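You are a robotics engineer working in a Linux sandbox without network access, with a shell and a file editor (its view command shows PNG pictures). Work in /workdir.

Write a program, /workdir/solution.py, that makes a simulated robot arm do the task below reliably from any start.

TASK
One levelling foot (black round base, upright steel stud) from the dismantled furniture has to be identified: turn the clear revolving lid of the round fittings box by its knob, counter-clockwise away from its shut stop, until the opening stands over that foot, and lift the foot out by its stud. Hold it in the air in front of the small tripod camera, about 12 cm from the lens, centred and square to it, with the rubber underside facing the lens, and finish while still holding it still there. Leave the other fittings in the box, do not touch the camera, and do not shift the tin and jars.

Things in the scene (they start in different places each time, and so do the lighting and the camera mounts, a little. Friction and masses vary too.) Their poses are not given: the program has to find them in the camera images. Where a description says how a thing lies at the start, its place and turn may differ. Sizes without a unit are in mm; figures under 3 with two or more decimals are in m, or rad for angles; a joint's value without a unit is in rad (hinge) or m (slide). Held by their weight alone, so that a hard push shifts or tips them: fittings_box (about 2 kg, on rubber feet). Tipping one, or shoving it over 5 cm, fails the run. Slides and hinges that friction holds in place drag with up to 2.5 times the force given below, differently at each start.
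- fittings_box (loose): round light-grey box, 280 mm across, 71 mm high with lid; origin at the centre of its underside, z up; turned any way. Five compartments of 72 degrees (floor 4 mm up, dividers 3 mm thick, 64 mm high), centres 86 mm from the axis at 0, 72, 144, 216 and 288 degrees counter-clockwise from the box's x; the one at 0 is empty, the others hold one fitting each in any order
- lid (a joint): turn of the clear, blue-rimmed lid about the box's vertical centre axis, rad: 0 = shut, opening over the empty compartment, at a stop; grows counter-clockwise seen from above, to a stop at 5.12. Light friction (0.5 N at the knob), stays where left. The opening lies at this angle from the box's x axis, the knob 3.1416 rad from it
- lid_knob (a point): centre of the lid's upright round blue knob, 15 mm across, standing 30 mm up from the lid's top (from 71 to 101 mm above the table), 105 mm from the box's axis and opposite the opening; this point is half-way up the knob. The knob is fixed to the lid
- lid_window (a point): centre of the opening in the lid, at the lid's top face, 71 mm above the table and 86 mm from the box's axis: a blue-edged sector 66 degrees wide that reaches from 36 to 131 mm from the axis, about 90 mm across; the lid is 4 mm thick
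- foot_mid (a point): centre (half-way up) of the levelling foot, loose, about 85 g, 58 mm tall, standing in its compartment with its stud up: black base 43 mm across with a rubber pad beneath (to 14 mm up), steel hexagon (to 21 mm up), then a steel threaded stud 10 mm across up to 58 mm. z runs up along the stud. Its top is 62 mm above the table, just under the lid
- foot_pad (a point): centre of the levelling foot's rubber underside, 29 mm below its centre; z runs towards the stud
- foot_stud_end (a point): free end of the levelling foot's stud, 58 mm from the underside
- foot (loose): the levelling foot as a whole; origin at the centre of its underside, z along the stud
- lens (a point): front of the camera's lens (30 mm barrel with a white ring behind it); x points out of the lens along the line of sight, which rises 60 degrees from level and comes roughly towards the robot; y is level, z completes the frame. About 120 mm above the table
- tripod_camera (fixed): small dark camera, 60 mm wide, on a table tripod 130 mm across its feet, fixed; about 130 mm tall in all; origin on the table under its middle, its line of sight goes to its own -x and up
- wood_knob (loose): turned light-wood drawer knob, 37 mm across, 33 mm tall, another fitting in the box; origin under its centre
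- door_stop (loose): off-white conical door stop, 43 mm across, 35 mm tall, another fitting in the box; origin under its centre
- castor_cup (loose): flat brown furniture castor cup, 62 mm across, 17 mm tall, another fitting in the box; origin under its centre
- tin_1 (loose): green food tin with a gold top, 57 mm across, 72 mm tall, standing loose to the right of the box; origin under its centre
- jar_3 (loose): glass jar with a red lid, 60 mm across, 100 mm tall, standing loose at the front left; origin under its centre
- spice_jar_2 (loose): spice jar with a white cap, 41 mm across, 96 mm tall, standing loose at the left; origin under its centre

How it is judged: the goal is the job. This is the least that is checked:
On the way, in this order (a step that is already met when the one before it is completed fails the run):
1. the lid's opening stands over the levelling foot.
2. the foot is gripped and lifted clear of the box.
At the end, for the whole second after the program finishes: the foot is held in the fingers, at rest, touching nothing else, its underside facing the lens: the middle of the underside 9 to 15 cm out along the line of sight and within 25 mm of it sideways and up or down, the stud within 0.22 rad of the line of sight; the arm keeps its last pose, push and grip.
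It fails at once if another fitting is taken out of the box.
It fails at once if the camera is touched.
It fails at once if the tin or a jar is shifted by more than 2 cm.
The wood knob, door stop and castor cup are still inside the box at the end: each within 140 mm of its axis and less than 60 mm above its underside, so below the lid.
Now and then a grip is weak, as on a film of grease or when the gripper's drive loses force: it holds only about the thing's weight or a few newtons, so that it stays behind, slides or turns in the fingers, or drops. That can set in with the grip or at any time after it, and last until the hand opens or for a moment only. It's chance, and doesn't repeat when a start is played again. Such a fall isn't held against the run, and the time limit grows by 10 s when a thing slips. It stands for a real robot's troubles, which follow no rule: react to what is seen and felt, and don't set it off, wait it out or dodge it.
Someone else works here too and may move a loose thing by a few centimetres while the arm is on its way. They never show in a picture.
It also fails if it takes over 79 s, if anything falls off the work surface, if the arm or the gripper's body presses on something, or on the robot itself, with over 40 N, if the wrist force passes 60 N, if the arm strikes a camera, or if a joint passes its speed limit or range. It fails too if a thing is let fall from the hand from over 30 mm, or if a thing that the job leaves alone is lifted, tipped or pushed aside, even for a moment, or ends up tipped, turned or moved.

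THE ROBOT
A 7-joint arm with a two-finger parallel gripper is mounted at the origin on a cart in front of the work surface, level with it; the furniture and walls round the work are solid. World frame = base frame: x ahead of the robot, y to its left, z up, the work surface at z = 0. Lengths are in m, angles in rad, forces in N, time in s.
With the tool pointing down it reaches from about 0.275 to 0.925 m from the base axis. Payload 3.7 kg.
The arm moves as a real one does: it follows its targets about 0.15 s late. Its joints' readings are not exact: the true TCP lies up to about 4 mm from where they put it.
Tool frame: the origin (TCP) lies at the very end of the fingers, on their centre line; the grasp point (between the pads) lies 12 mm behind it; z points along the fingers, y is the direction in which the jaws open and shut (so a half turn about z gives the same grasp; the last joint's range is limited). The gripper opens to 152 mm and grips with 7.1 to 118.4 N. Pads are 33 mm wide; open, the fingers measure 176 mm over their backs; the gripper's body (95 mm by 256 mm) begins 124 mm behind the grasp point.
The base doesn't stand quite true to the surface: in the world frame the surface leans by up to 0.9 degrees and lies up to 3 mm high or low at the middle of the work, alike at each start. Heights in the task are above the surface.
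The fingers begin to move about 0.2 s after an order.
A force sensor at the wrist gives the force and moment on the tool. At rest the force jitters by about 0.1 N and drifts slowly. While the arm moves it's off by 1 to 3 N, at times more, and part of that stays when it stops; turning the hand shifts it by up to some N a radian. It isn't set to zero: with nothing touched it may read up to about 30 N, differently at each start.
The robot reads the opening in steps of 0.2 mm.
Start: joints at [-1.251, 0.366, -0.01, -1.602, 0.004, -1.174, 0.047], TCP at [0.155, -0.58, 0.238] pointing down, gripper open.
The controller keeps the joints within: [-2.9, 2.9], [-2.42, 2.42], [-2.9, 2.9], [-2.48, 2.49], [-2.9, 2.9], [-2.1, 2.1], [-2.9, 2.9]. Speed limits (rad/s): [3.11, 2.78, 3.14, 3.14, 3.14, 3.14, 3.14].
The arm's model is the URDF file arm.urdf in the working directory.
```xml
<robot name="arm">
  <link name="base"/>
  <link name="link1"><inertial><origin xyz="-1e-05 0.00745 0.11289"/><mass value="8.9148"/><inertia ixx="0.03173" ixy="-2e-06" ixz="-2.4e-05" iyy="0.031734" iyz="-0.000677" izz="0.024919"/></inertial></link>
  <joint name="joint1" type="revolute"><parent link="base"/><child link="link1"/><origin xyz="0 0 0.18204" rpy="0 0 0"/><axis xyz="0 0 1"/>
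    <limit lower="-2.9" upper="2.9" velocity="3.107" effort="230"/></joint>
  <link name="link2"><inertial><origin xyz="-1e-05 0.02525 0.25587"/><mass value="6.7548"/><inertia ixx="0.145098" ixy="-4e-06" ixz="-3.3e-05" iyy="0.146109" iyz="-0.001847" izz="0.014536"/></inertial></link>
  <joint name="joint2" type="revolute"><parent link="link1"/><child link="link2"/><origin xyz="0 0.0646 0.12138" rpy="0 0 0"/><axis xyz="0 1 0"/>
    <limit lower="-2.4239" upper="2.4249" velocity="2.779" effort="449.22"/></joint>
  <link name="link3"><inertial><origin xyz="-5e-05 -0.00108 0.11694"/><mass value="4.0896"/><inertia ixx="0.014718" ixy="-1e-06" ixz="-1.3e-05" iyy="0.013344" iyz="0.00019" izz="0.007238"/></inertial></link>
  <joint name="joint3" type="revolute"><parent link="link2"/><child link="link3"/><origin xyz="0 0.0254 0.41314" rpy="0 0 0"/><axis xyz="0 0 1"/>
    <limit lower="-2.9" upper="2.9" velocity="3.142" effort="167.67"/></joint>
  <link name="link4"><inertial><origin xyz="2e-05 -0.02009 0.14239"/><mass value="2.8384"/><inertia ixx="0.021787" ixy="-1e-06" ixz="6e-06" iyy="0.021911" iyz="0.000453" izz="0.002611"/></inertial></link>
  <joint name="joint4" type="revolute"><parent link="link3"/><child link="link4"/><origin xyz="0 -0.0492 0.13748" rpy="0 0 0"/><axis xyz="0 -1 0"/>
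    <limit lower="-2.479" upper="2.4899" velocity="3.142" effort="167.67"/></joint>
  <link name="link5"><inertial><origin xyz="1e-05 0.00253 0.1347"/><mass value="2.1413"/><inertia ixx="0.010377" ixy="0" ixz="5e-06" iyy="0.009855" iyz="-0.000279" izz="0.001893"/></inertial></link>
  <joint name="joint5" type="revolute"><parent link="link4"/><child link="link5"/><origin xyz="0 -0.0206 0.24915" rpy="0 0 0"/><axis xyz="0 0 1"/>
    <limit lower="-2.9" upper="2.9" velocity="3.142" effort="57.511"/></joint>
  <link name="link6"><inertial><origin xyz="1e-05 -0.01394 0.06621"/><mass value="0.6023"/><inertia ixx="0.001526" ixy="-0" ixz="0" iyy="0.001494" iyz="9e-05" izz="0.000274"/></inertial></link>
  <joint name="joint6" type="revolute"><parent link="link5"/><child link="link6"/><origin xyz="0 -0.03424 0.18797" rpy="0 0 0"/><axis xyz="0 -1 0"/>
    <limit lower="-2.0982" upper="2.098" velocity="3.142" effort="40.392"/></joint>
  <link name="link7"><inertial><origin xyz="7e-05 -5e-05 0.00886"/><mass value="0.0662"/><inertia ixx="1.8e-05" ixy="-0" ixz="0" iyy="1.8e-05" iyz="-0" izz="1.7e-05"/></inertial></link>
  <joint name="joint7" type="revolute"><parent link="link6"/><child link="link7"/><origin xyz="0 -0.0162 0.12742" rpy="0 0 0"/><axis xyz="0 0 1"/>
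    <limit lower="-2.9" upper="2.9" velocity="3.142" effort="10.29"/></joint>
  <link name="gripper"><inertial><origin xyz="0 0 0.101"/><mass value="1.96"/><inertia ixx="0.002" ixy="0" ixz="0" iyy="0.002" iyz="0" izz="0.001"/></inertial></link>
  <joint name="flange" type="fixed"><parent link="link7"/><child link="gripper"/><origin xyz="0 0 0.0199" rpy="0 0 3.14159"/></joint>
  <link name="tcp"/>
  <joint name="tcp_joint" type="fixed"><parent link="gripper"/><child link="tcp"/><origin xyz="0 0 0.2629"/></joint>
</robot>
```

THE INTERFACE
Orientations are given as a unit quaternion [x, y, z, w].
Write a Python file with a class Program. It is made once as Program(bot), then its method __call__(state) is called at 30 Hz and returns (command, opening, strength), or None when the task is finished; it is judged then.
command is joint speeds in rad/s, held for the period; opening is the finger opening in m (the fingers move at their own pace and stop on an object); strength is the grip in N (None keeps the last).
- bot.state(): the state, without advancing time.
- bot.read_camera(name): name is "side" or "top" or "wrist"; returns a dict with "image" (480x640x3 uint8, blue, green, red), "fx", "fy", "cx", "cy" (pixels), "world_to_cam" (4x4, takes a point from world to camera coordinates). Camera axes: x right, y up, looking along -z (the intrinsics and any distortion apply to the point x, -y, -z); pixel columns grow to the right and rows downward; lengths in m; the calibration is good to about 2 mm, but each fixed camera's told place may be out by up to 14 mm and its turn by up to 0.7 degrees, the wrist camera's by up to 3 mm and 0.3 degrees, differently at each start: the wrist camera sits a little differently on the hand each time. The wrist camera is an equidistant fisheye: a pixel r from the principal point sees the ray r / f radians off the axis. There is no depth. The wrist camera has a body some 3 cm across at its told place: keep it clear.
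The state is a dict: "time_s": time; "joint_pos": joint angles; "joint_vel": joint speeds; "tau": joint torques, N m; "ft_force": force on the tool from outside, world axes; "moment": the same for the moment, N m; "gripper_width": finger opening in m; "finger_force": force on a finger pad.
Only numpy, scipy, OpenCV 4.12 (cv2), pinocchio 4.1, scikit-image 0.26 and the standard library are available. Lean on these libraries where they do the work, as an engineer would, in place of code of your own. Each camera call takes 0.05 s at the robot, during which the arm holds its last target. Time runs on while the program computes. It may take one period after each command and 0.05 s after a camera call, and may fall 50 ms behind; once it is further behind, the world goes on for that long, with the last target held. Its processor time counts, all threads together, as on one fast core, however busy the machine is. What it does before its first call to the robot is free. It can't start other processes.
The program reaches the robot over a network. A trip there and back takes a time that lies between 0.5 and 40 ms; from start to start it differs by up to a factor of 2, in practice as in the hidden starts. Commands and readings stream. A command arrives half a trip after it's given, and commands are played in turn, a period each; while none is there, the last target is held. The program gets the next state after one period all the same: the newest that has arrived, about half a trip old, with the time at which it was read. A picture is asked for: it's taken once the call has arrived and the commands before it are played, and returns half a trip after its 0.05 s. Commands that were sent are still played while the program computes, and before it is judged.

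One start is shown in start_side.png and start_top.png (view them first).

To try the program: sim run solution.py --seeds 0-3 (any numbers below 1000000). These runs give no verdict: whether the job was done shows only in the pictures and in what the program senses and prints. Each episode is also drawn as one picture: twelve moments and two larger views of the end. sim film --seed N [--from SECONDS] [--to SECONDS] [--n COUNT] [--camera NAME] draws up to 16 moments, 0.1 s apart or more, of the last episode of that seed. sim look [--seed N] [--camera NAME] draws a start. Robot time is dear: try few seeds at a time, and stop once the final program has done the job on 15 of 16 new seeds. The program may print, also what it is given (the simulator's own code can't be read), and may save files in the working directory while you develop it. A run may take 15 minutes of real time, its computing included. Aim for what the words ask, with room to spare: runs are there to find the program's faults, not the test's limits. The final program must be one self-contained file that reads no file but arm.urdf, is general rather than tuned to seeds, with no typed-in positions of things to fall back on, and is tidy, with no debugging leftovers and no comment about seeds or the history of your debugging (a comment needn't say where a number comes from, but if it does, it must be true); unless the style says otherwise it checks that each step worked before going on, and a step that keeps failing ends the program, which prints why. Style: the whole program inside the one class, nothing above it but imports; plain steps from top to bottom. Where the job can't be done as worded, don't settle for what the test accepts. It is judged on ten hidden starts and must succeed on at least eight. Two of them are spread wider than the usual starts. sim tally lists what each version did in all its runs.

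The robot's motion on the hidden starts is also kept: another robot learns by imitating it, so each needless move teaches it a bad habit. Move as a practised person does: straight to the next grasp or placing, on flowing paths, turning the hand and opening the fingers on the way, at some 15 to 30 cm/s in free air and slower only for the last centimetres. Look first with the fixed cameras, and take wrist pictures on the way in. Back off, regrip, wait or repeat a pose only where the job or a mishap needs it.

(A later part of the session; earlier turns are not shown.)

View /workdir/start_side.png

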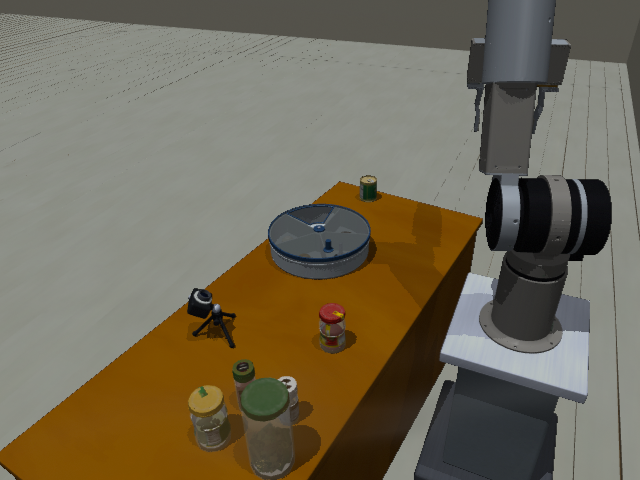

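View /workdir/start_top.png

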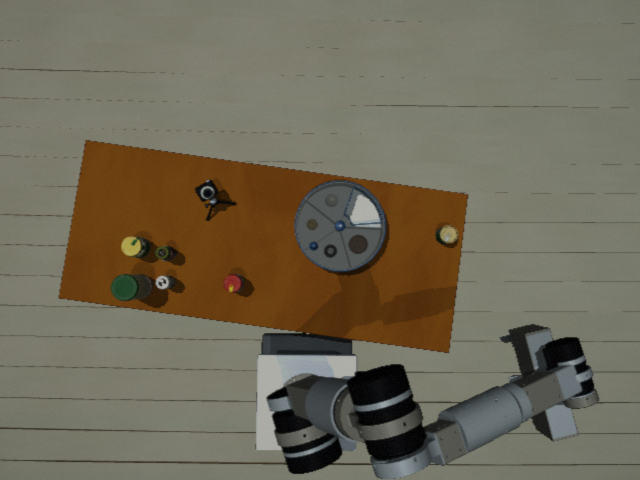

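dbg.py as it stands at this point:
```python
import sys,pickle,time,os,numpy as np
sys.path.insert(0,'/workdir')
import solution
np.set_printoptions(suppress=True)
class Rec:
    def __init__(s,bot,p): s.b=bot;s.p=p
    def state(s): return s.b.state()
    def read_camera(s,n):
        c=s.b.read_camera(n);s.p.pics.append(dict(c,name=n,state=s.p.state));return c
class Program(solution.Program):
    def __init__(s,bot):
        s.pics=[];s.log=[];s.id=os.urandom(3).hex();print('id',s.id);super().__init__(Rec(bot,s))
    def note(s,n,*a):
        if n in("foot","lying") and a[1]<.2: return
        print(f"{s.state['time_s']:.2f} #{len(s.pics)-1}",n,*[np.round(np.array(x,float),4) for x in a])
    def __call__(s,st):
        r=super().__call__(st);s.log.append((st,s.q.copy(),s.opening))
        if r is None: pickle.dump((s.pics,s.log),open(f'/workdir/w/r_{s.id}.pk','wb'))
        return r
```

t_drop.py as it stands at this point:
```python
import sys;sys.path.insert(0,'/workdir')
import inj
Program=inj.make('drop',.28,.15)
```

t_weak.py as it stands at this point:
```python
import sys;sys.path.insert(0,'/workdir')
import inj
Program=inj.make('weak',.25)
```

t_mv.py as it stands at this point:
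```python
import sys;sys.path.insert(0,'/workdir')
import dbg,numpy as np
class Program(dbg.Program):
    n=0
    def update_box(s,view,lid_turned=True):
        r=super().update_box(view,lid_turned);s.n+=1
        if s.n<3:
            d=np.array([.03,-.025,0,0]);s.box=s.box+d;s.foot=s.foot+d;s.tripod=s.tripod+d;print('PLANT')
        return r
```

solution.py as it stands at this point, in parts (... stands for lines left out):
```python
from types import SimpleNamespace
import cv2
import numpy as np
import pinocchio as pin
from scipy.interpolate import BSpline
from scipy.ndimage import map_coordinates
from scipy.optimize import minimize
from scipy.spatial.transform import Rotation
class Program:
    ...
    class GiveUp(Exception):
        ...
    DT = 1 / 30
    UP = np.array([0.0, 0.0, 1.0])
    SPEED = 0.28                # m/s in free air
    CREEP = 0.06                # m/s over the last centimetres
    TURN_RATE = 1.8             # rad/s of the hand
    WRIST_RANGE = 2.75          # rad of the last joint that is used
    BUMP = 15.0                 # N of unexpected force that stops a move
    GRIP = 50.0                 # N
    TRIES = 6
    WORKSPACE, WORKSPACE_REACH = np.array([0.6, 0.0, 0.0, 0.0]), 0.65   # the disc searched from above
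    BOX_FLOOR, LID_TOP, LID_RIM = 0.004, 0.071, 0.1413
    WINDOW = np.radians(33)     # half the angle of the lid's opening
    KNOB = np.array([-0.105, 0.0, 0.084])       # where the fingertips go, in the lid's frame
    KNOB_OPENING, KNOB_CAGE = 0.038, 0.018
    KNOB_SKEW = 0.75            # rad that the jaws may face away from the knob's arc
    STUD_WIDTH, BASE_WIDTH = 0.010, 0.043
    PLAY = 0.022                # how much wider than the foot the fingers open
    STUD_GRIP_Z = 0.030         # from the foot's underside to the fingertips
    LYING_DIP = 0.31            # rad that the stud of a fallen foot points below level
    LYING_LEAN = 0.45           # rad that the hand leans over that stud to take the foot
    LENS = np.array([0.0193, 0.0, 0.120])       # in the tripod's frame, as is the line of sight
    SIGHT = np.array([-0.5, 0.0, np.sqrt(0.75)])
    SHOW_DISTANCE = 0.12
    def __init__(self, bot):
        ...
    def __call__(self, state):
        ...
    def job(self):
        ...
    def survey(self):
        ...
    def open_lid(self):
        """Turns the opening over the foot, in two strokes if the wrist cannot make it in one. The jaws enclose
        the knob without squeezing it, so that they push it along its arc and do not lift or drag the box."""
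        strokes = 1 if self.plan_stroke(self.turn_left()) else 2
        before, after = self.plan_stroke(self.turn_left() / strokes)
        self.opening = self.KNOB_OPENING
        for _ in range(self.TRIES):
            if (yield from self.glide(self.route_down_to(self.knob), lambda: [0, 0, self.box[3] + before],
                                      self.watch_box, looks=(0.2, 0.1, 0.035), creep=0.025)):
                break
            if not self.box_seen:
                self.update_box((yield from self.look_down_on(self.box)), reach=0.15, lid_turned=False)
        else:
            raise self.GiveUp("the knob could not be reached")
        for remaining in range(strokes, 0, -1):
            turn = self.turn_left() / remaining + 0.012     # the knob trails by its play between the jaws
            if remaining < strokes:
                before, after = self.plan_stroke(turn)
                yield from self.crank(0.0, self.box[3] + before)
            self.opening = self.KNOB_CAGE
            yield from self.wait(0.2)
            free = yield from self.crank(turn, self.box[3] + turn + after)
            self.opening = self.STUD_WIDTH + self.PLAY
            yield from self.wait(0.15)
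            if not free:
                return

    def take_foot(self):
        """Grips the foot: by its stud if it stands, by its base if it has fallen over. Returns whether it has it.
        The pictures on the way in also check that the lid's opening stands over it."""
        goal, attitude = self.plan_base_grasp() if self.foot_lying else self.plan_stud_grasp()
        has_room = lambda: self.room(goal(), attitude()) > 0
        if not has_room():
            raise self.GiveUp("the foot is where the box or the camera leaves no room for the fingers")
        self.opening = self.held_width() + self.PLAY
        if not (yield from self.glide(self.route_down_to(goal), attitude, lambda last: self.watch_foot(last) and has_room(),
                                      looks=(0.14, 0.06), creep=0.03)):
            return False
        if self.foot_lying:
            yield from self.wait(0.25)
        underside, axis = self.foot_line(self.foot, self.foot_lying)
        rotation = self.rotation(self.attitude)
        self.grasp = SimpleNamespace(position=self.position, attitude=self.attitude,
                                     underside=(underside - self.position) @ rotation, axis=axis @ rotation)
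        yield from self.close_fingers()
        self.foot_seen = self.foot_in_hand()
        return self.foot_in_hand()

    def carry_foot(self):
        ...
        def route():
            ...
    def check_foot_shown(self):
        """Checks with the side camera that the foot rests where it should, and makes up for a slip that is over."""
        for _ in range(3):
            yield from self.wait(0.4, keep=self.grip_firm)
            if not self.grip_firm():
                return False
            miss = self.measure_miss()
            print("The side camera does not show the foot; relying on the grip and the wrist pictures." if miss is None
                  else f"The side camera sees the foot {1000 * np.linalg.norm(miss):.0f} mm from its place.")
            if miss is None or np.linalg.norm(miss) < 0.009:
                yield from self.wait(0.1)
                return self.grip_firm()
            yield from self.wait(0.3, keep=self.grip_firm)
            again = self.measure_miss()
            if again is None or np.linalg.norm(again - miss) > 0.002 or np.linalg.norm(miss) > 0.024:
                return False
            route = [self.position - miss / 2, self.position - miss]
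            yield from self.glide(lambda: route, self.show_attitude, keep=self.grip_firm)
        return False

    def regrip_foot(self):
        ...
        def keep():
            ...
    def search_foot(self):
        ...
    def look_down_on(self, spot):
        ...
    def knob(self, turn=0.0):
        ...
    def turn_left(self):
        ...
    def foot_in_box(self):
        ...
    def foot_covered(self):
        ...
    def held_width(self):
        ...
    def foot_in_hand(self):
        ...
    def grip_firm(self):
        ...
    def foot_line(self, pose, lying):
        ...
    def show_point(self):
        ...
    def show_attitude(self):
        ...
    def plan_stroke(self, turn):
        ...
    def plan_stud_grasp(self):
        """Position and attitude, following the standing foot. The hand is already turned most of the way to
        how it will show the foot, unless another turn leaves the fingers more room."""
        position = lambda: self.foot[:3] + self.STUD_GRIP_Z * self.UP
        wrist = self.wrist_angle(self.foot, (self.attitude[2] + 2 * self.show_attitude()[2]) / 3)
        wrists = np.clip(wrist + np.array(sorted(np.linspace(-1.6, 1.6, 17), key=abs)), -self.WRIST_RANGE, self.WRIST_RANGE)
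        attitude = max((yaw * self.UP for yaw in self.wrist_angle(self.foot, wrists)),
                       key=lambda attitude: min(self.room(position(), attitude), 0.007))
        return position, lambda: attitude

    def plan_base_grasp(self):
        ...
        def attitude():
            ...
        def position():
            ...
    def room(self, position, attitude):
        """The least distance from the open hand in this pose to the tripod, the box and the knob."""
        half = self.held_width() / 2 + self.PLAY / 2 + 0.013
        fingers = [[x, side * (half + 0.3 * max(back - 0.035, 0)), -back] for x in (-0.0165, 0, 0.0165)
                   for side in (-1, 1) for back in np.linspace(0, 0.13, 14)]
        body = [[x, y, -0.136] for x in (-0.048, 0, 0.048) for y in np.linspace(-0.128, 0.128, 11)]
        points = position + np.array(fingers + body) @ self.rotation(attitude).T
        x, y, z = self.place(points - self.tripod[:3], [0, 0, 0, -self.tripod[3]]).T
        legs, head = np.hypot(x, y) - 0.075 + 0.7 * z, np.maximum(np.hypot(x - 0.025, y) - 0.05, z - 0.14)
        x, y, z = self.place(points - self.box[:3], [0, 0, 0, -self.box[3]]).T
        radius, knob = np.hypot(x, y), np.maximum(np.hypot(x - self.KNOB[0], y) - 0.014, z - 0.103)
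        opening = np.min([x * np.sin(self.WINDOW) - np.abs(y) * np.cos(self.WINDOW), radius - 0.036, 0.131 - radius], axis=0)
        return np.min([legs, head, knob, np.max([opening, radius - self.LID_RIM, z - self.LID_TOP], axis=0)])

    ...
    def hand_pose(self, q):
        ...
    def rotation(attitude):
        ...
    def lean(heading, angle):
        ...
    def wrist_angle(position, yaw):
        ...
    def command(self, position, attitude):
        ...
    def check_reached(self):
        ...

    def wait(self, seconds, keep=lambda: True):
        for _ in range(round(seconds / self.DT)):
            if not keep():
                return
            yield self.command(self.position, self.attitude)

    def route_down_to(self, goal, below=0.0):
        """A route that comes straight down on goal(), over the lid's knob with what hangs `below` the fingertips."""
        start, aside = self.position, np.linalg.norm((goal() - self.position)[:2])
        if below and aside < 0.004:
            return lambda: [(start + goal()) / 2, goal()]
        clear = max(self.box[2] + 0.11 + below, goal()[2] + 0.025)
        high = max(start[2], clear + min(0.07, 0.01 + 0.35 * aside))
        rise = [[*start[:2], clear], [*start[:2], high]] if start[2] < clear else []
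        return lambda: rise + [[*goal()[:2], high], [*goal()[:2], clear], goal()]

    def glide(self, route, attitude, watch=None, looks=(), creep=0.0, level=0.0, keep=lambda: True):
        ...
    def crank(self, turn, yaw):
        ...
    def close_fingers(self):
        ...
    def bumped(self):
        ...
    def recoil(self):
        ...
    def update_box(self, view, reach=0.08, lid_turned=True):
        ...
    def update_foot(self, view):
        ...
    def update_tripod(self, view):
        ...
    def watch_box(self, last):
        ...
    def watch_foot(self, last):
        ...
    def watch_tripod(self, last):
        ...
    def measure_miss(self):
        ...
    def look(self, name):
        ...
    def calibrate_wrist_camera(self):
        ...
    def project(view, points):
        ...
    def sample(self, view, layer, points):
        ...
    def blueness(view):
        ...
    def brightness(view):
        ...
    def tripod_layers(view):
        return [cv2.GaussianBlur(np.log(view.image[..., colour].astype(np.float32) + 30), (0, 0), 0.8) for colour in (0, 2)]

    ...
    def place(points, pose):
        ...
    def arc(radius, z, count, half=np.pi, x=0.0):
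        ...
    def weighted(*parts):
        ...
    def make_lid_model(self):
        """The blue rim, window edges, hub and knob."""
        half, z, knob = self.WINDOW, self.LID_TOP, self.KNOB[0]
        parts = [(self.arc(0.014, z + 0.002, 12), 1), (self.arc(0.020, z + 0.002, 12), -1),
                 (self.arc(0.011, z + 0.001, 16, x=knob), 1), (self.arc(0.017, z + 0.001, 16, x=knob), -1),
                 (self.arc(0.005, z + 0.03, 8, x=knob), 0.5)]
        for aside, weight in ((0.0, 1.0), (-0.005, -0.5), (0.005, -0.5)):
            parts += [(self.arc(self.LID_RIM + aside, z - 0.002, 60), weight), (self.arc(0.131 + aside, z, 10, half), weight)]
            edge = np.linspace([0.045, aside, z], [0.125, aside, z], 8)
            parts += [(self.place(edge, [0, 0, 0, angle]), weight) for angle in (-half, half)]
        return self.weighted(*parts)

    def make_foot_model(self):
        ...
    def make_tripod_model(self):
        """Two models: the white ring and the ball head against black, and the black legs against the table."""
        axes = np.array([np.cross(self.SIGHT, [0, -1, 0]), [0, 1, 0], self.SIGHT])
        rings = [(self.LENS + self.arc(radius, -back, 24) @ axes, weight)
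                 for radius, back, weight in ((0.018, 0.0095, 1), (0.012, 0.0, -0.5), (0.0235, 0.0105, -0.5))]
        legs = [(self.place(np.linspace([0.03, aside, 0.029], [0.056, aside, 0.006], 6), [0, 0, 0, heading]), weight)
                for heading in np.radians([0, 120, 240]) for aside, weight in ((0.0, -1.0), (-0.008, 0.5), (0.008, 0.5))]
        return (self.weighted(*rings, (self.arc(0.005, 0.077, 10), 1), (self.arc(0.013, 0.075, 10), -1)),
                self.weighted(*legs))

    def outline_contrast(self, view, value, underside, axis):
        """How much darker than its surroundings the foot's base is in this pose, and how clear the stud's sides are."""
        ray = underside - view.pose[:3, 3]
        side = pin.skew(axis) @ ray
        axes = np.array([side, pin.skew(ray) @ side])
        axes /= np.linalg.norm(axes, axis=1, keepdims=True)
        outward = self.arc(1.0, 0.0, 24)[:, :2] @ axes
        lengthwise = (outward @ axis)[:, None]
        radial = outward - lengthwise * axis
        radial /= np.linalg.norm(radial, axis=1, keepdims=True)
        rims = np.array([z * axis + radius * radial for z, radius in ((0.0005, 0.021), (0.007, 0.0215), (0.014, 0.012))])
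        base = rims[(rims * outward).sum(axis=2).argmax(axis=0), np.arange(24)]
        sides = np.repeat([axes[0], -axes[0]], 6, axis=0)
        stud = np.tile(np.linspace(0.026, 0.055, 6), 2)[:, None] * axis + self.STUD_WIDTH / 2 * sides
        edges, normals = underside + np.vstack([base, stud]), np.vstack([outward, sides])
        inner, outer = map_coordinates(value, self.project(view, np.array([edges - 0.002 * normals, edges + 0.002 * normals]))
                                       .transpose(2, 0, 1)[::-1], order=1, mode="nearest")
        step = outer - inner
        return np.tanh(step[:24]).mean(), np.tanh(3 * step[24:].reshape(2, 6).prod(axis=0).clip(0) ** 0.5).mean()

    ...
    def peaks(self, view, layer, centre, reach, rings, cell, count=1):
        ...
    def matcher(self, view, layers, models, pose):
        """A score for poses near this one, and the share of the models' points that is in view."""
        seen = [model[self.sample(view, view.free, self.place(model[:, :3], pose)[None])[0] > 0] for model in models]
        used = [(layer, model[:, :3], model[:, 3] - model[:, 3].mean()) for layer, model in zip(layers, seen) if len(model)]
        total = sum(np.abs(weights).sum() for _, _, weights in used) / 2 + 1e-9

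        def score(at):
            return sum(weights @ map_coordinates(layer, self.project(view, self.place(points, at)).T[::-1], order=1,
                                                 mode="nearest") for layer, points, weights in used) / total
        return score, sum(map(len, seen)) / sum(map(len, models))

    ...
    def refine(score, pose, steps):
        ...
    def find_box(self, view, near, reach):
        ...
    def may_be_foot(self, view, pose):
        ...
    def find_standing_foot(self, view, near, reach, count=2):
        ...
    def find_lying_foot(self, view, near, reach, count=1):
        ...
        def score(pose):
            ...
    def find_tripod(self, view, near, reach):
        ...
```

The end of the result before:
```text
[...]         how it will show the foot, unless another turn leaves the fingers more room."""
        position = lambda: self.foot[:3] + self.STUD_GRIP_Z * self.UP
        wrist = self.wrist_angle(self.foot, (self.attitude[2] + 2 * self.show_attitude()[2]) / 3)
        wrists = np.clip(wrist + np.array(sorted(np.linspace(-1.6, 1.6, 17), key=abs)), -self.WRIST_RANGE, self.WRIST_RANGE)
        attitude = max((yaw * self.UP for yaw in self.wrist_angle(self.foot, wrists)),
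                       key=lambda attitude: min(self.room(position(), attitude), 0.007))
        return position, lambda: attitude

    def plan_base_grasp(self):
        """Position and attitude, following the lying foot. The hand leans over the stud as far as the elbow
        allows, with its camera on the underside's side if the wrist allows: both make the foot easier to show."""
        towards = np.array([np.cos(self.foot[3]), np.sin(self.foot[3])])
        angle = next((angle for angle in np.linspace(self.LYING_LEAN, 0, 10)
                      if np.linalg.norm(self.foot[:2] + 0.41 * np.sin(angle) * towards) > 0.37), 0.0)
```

```bash
cd /workdir; python3 - <<'E'
s=open('solution.py').read()
def R(a,b,n=1):
    global s
    assert s.count(a)==n,(a,s.count(a))
    s=s.replace(a,b)
R("            yield from self.wait(0.4, keep=self.grip_firm)\n","            yield from self.settle(keep=self.grip_firm)\n")
R("            yield from self.wait(0.25)\n","            yield from self.settle()\n")
R('''    def route_down_to(''','''    def settle(self, keep=lambda: True):
        """Waits until the hand has come to rest, for 1.5 s at most."""
        trail = []
        while keep() and len(trail) < 45 and (len(trail) < 10 or np.linalg.norm(trail[-1] - trail[-7]) > 6e-4):
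            yield self.command(self.position, self.attitude)
            trail.append(self.hand_pose(np.array(self.state["joint_pos"]))[:3, 3])

    def route_down_to(''')
R("            turn = self.turn_left() / remaining + 0.012     # the knob trails by its play between the jaws\n",
"            turn = self.turn_left() / remaining\n            turn += np.sign(turn) * 0.012       # the knob trails by its play between the jaws\n")
R('''        if not (yield from self.glide(self.route_down_to(goal), attitude, lambda last: self.watch_foot(last) and has_room(),
                                      looks=(0.14, 0.06), creep=0.03)):''','''        watch = lambda last: self.watch_foot(last) and has_room()
        if not (yield from self.glide(self.route_down_to(goal), attitude, watch, looks=(0.14, 0.06), creep=0.03)):''')
R('''        wrists = np.clip(wrist + np.array(sorted(np.linspace(-1.6, 1.6, 17), key=abs)), -self.WRIST_RANGE, self.WRIST_RANGE)
''','''        swings = np.array(sorted(np.linspace(-1.6, 1.6, 17), key=abs))
        wrists = np.clip(wrist + swings, -self.WRIST_RANGE, self.WRIST_RANGE)
''')
R('''        opening = np.min([x * np.sin(self.WINDOW) - np.abs(y) * np.cos(self.WINDOW), radius - 0.036, 0.131 - radius], axis=0)
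''','''        edge = x * np.sin(self.WINDOW) - np.abs(y) * np.cos(self.WINDOW)
        opening = np.min([edge, radius - 0.036, 0.131 - radius], axis=0)
''')
R('''        return [cv2.GaussianBlur(np.log(view.image[..., colour].astype(np.float32) + 30), (0, 0), 0.8) for colour in (0, 2)]
''','''        """Log blue, in which white stands out from the table, and log red, in which black does."""
        blue, _, red = cv2.split(view.image)
        return [cv2.GaussianBlur(np.log(layer.astype(np.float32) + 30), (0, 0), 0.8) for layer in (blue, red)]
''')
R('''            parts += [(self.arc(self.LID_RIM + aside, z - 0.002, 60), weight), (self.arc(0.131 + aside, z, 10, half), weight)]
''','''            parts += [(self.arc(self.LID_RIM + aside, z - 0.002, 60), weight),
                      (self.arc(0.131 + aside, z, 10, half), weight)]
''')
R('''        legs = [(self.place(np.linspace([0.03, aside, 0.029], [0.056, aside, 0.006], 6), [0, 0, 0, heading]), weight)
                for heading in np.radians([0, 120, 240]) for aside, weight''','''        legs = [(self.place(np.linspace([0.03, aside, 0.029], [0.056, aside, 0.006], 6), [0, 0, 0, heading]), weight)
                for heading in np.radians([0, 120, 240])
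                for aside, weight''')
R('''        rims = np.array([z * axis + radius * radial for z, radius in ((0.0005, 0.021), (0.007, 0.0215), (0.014, 0.012))])
''','''        profile = ((0.0005, 0.021), (0.007, 0.0215), (0.014, 0.012))
        rims = np.array([z * axis + radius * radial for z, radius in profile])
''')
R('''        inner, outer = map_coordinates(value, self.project(view, np.array([edges - 0.002 * normals, edges + 0.002 * normals]))
                                       .transpose(2, 0, 1)[::-1], order=1, mode="nearest")
''','''        pixels = self.project(view, np.array([edges - 0.002 * normals, edges + 0.002 * normals]))
        inner, outer = map_coordinates(value, pixels.transpose(2, 0, 1)[::-1], order=1, mode="nearest")
''')
R('''        used = [(layer, model[:, :3], model[:, 3] - model[:, 3].mean()) for layer, model in zip(layers, seen) if len(model)]
''','''        used = [(layer, model[:, :3], model[:, 3] - model[:, 3].mean())
                for layer, model in zip(layers, seen) if len(model)]
''')
open('solution.py','w').write(s)
E
awk 'length>120{print FILENAME": "FNR": "length}' solution.py
cat > t_slid.py <<'E'
import sys;sys.path.insert(0,'/workdir')
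import dbg,numpy as np
class Program(dbg.Program):
    def take_foot(s):
        r=yield from super().take_foot()
        if r: s.grasp.underside=s.grasp.underside-[0,0,.016]
        return r
E
sim run t_mv.py --seeds 26; sim run t_slid.py --seeds 22; sim run t_drop.py --seeds 0;  sim run t_weak.py --seeds 28
```

```text
seed 26: stopped at 3.76 s: the program stopped with an error, or used up its computing time (3.76 s, 0.07 s of it while the program computed)
  peaks (forces smoothed over 0.04 s; joint_speed as a share of its limit): {'wrist_N': 3.38, 'joint_speed': 0.14}
  printed:
    Traceback (most recent call last):
      File "/workdir/dbg.py", line 17, in __call__
        r=super().__call__(st);s.log.append((st,s.q.copy(),s.opening))
      File "/workdir/solution.py", line 76, in __call__
        return next(self.steps, None)
      File "/workdir/solution.py", line 91, in job
        yield from self.open_lid()
      File "/workdir/solution.py", line 129, in open_lid
        self.update_box((yield from self.look_down_on(self.box)), reach=0.15, lid_turned=False)
        ~~~~~~~~~~~~~~~^^^^^^^^^^^^^^^^^^^^^^^^^^^^^^^^^^^^^^^^^^^^^^^^^^^^^^^^^^^^^^^^^^^^^^^^
    TypeError: Program.update_box() got an unexpected keyword argument 'reach'
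    id a84091
    PLANT
    PLANT
seed 26 drawn, picture: /workdir/pics/film_62_26.png
1 run
seed 22: ran (12.95 s, 0.07 s of it while the program computed)
  peaks (forces smoothed over 0.04 s; joint_speed as a share of its limit): {'wrist_N': 3.58, 'joint_speed': 0.36}
  printed:
    id fbd04a
    The side camera sees the foot 13 mm from its place.
    The side camera sees the foot 1 mm from its place.
    Done: the foot is held still in front of the lens.
seed 22 drawn, picture: /workdir/pics/film_63_22.png
1 run
seed 0: ran (19.05 s, 0.51 s of it while the program computed)
  peaks (forces smoothed over 0.04 s; joint_speed as a share of its limit): {'wrist_N': 5.1, 'joint_speed': 0.64}
  printed:
    id 0aa5d1
    INJECT drop 10.7083 [0.54725364 0.09669184 0.21324233]
    The grip is failing: putting the foot back to grip it afresh.
    The foot has left the fingers.
    The side camera sees the foot 1 mm from its place.
    Done: the foot is held still in front of the lens.
seed 0 drawn, picture: /workdir/pics/film_64_0.png
1 run
seed 28: ran (17.92 s, 0.07 s of it while the program computed)
  peaks (forces smoothed over 0.04 s; joint_speed as a share of its limit): {'wrist_N': 4.51, 'joint_speed': 0.52}
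  printed:
    id c3fa5a
    INJECT weak 10.0333 [0.55011392 0.01492262 0.20064825]
    The grip is failing: putting the foot back to grip it afresh.
    The side camera sees the foot 4 mm from its place.
    Done: the foot is held still in front of the lens.
seed 28 drawn, picture: /workdir/pics/film_65_28.png
1 run
```

```bash
cd /workdir; sed -i 's/def update_box(s,view,lid_turned=True)/def update_box(s,view,**k)/; s/update_box(view,lid_turned)/update_box(view,**k)/' t_mv.py; sim run t_mv.py --seeds 26 && sim run solution.py --seeds 100-115 | grep -v "printed:"
```

```text
seed 26: ran (19.2 s, 0.08 s of it while the program computed)
  peaks (forces smoothed over 0.04 s; joint_speed as a share of its limit): {'wrist_N': 7.17, 'joint_speed': 0.59}
  printed:
    id bab10a
    PLANT
    PLANT
    The grip is failing: putting the foot back to grip it afresh.
    The side camera sees the foot 4 mm from its place.
    Done: the foot is held still in front of the lens.
seed 26 drawn, picture: /workdir/pics/film_66_26.png
1 run
seed 100: ran (13.66 s, 0.08 s of it while the program computed)
  peaks (forces smoothed over 0.04 s; joint_speed as a share of its limit): {'wrist_N': 8.24, 'joint_speed': 0.64}
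    The side camera sees the foot 2 mm from its place.
    Done: the foot is held still in front of the lens.
seed 101: ran (13.56 s, 0.08 s of it while the program computed)
  peaks (forces smoothed over 0.04 s; joint_speed as a share of its limit): {'wrist_N': 4.47, 'joint_speed': 0.44}
    The side camera sees the foot 3 mm from its place.
    Done: the foot is held still in front of the lens.
seed 102: ran (17.46 s, 0.08 s of it while the program computed)
  peaks (forces smoothed over 0.04 s; joint_speed as a share of its limit): {'wrist_N': 4.17, 'joint_speed': 0.56}
    The side camera sees the foot 2 mm from its place.
    Done: the foot is held still in front of the lens.
seed 103: ran (16.57 s, 0.09 s of it while the program computed)
  peaks (forces smoothed over 0.04 s; joint_speed as a share of its limit): {'wrist_N': 6.7, 'joint_speed': 0.57}
    The side camera sees the foot 4 mm from its place.
    Done: the foot is held still in front of the lens.
seed 104: ran (13.0 s, 0.09 s of it while the program computed)
  peaks (forces smoothed over 0.04 s; joint_speed as a share of its limit): {'wrist_N': 3.83, 'joint_speed': 0.37}
    The side camera sees the foot 3 mm from its place.
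    Done: the foot is held still in front of the lens.
seed 105: ran (11.62 s, 0.08 s of it while the program computed)
  peaks (forces smoothed over 0.04 s; joint_speed as a share of its limit): {'wrist_N': 4.48, 'joint_speed': 0.54}
    The side camera sees the foot 3 mm from its place.
    Done: the foot is held still in front of the lens.
seed 106: ran (14.85 s, 0.07 s of it while the program computed)
  peaks (forces smoothed over 0.04 s; joint_speed as a share of its limit): {'wrist_N': 4.57, 'joint_speed': 0.59}
    The side camera sees the foot 3 mm from its place.
    Done: the foot is held still in front of the lens.
seed 107: ran (14.02 s, 0.08 s of it while the program computed)
  peaks (forces smoothed over 0.04 s; joint_speed as a share of its limit): {'wrist_N': 3.95, 'joint_speed': 0.45}
    The side camera sees the foot 5 mm from its place.
    Done: the foot is held still in front of the lens.
seed 108: ran (12.56 s, 0.08 s of it while the program computed)
  peaks (forces smoothed over 0.04 s; joint_speed as a share of its limit): {'wrist_N': 6.76, 'joint_speed': 0.55}
    The side camera sees the foot 4 mm from its place.
    Done: the foot is held still in front of the lens.
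seed 109: ran (13.73 s, 0.06 s of it while the program computed)
  peaks (forces smoothed over 0.04 s; joint_speed as a share of its limit): {'wrist_N': 3.78, 'joint_speed': 0.57}
    The side camera sees the foot 2 mm from its place.
    Done: the foot is held still in front of the lens.
seed 110: ran (16.72 s, 0.08 s of it while the program computed)
  peaks (forces smoothed over 0.04 s; joint_speed as a share of its limit): {'wrist_N': 5.55, 'joint_speed': 0.51}
    The side camera sees the foot 1 mm from its place.
    Done: the foot is held still in front of the lens.
seed 111: ran (12.53 s, 0.06 s of it while the program computed)
  peaks (forces smoothed over 0.04 s; joint_speed as a share of its limit): {'wrist_N': 3.87, 'joint_speed': 0.48}
    The side camera sees the foot 2 mm from its place.
    Done: the foot is held still in front of the lens.
seed 112: ran (13.19 s, 0.08 s of it while the program computed)
  peaks (forces smoothed over 0.04 s; joint_speed as a share of its limit): {'wrist_N': 4.22, 'joint_speed': 0.49}
    The side camera sees the foot 1 mm from its place.
    Done: the foot is held still in front of the lens.
seed 113: ran (14.01 s, 0.07 s of it while the program computed)
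  peaks (forces smoothed over 0.04 s; joint_speed as a share of its limit): {'wrist_N': 6.51, 'joint_speed': 0.57}
    The side camera sees the foot 2 mm from its place.
    Done: the foot is held still in front of the lens.
seed 114: ran (17.17 s, 0.09 s of it while the program computed)
  peaks (forces smoothed over 0.04 s; joint_speed as a share of its limit): {'wrist_N': 3.99, 'joint_speed': 0.57}
    The side camera sees the foot 4 mm from its place.
    Done: the foot is held still in front of the lens.
seed 115: ran (12.12 s, 0.07 s of it while the program computed)
  peaks (forces smoothed over 0.04 s; joint_speed as a share of its limit): {'wrist_N': 4.13, 'joint_speed': 0.48}
    The side camera sees the foot 3 mm from its place.
    Done: the foot is held still in front of the lens.
seed 100 drawn, picture: /workdir/pics/film_82_100.png
seed 101 drawn, picture: /workdir/pics/film_82_101.png
seed 102 drawn, picture: /workdir/pics/film_82_102.png
seed 103 drawn, picture: /workdir/pics/film_82_103.png
seed 104 drawn, picture: /workdir/pics/film_82_104.png
seed 105 drawn, picture: /workdir/pics/film_82_105.png
seed 106 drawn, picture: /workdir/pics/film_82_106.png
seed 107 drawn, picture: /workdir/pics/film_82_107.png
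seed 108 drawn, picture: /workdir/pics/film_82_108.png
seed 109 drawn, picture: /workdir/pics/film_82_109.png
seed 110 drawn, picture: /workdir/pics/film_82_110.png
seed 111 drawn, picture: /workdir/pics/film_82_111.png
seed 112 drawn, picture: /workdir/pics/film_82_112.png
seed 113 drawn, picture: /workdir/pics/film_82_113.png
seed 114 drawn, picture: /workdir/pics/film_82_114.png
seed 115 drawn, picture: /workdir/pics/film_82_115.png
16 run
```

```bash
cd /workdir; python3 - <<'E'
import cv2,numpy as np,pickle
I=[]
for s in range(100,116):
    im=cv2.imread(f'pics/film_82_{s}.png')
    I.append(np.hstack([cv2.resize(im[840:960,240:360],(240,240),interpolation=cv2.INTER_CUBIC),cv2.resize(im[500:660,940:1130],(285,240),interpolation=cv2.INTER_CUBIC)]))
cv2.imwrite('pics/a.png',np.vstack([np.hstack(I[i:i+4]) for i in range(0,16,4)]))
_,log=pickle.load(open('w/r_bab10a.pk','rb'))
print([(round(s['time_s'],1),round(s['finger_force']),round(s['gripper_width']*1e3,1)) for s,_,_ in log[-170::4]])
E
sim tally; grep -n "note\|seed\|debug" solution.py; python3 -m pyflakes solution.py 2>/dev/null; wc -l solution.py
```

View /workdir/pics/a.png

View /workdir/pics/film_82_102.png

```text
[(12.1, 0, 32.1), (12.2, 0, 32.1), (12.4, 0, 32.1), (12.5, 0, 32.1), (12.6, 0, 18.0), (12.8, 50, 9.0), (12.9, 21, 9.4), (13.0, 8, 9.6), (13.2, 8, 9.6), (13.3, 8, 9.6), (13.4, 8, 9.6), (13.6, 0, 16.7), (13.7, 0, 21.6), (13.8, 0, 22.0), (14.0, 50, 9.0), (14.1, 50, 9.0), (14.2, 50, 9.0), (14.4, 50, 9.0), (14.5, 50, 9.0), (14.6, 50, 9.0), (14.8, 50, 9.0), (14.9, 50, 9.0), (15.0, 50, 9.0), (15.2, 50, 9.0), (15.3, 50, 9.0), (15.4, 50, 9.0), (15.6, 50, 9.0), (15.7, 50, 9.0), (15.8, 50, 9.0), (16.0, 50, 9.0), (16.1, 50, 9.0), (16.3, 50, 9.0), (16.4, 50, 9.0), (16.6, 50, 9.0), (16.8, 50, 9.0), (16.9, 50, 9.0), (17.0, 50, 9.0), (17.1, 50, 9.0), (17.3, 50, 9.0), (17.4, 50, 9.0), (17.6, 50, 9.0), (17.7, 50, 9.0), (17.9, 50, 9.0)]
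versions 1-4: 20 runs
version 5, dbg.py: 4 runs, on seeds 0,3,5,10; peak wrist force 6 N, highest fall 0 mm, largest shift of a thing to be left alone 0 mm
version 6, dbg.py: 6 runs, on seeds 3,5,12-15; peak wrist force 10 N, highest fall 0 mm, largest shift of a thing to be left alone 0 mm
version 7, dbg.py: 16 runs, on seeds 3,5,13,15,20-31; peak wrist force 8 N, highest fall 0 mm, largest shift of a thing to be left alone 0 mm
version 8, t_weak.py: 2 runs, on seeds 13,28; peak wrist force 8 N, highest fall 0 mm, largest shift of a thing to be left alone 0 mm
version 9, t_stay.py: 1 runs, on seeds 13; peak wrist force 5 N, highest fall 0 mm, largest shift of a thing to be left alone 0 mm
version 10, t_drop.py: 1 runs, on seeds 3; peak wrist force 6 N, highest fall 146 mm, largest shift of a thing to be left alone 0 mm
version 11, t_drop.py: 8 runs, on seeds 0,2,14,16; peak wrist force 51 N, highest fall 176 mm, largest shift of a thing to be left alone 0 mm
version 12, t_drop2.py: 3 runs, on seeds 17-19; peak wrist force 6 N, highest fall 108 mm, largest shift of a thing to be left alone 0 mm
version 13, t_mv.py: 3 runs, on seeds 24,26; peak wrist force 4 N, highest fall 0 mm, largest shift of a thing to be left alone 0 mm
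version 14, t_slid.py: 1 runs, on seeds 22; peak wrist force 4 N, highest fall 0 mm, largest shift of a thing to be left alone 0 mm
version 15, t_mv.py: 1 runs, on seeds 26; peak wrist force 7 N, highest fall 0 mm, largest shift of a thing to be left alone 0 mm
version 16, solution.py as it stands: 16 runs, on seeds 100-115; peak wrist force 8 N, highest fall 0 mm, largest shift of a thing to be left alone 0 mm
847 solution.py
```

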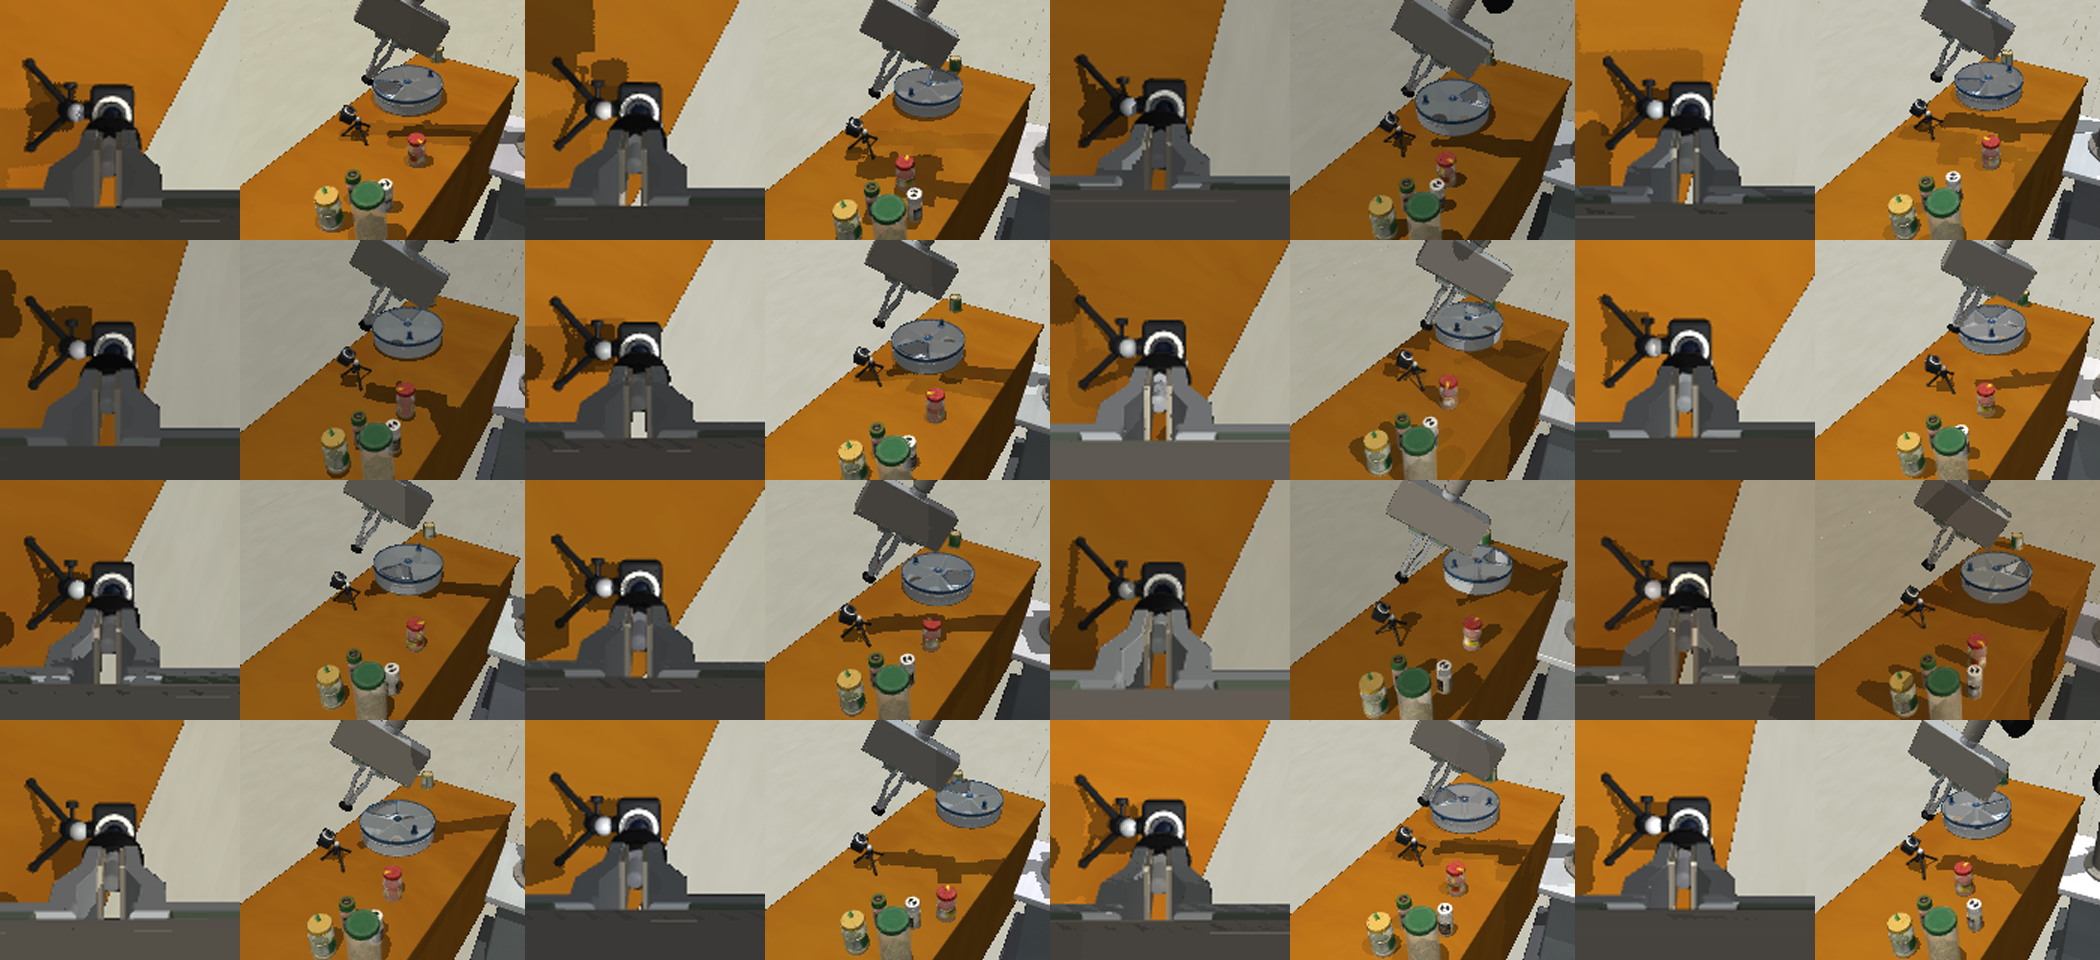

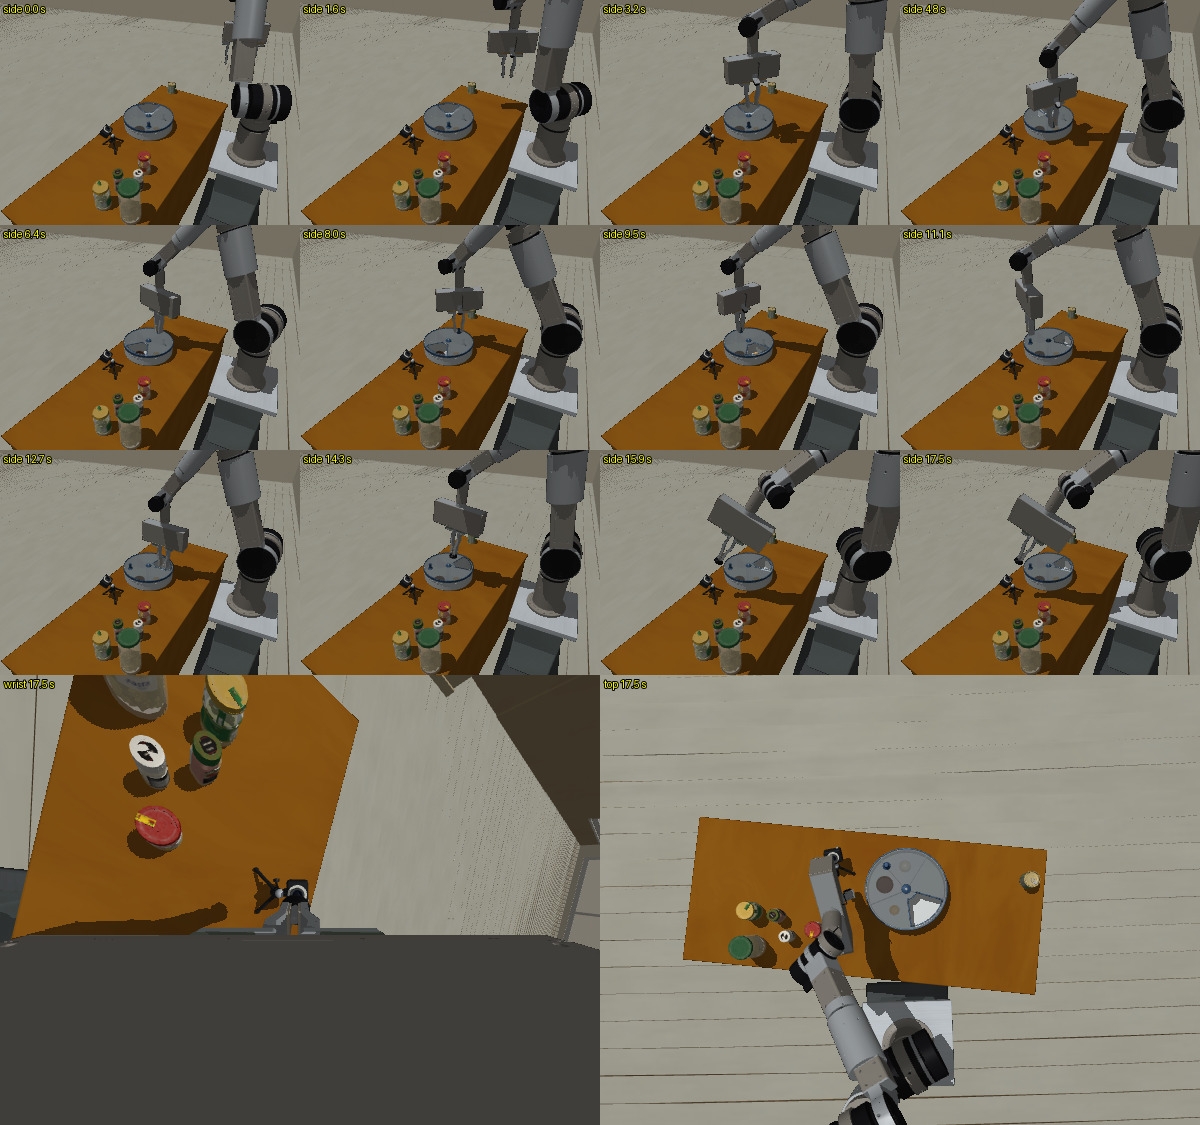

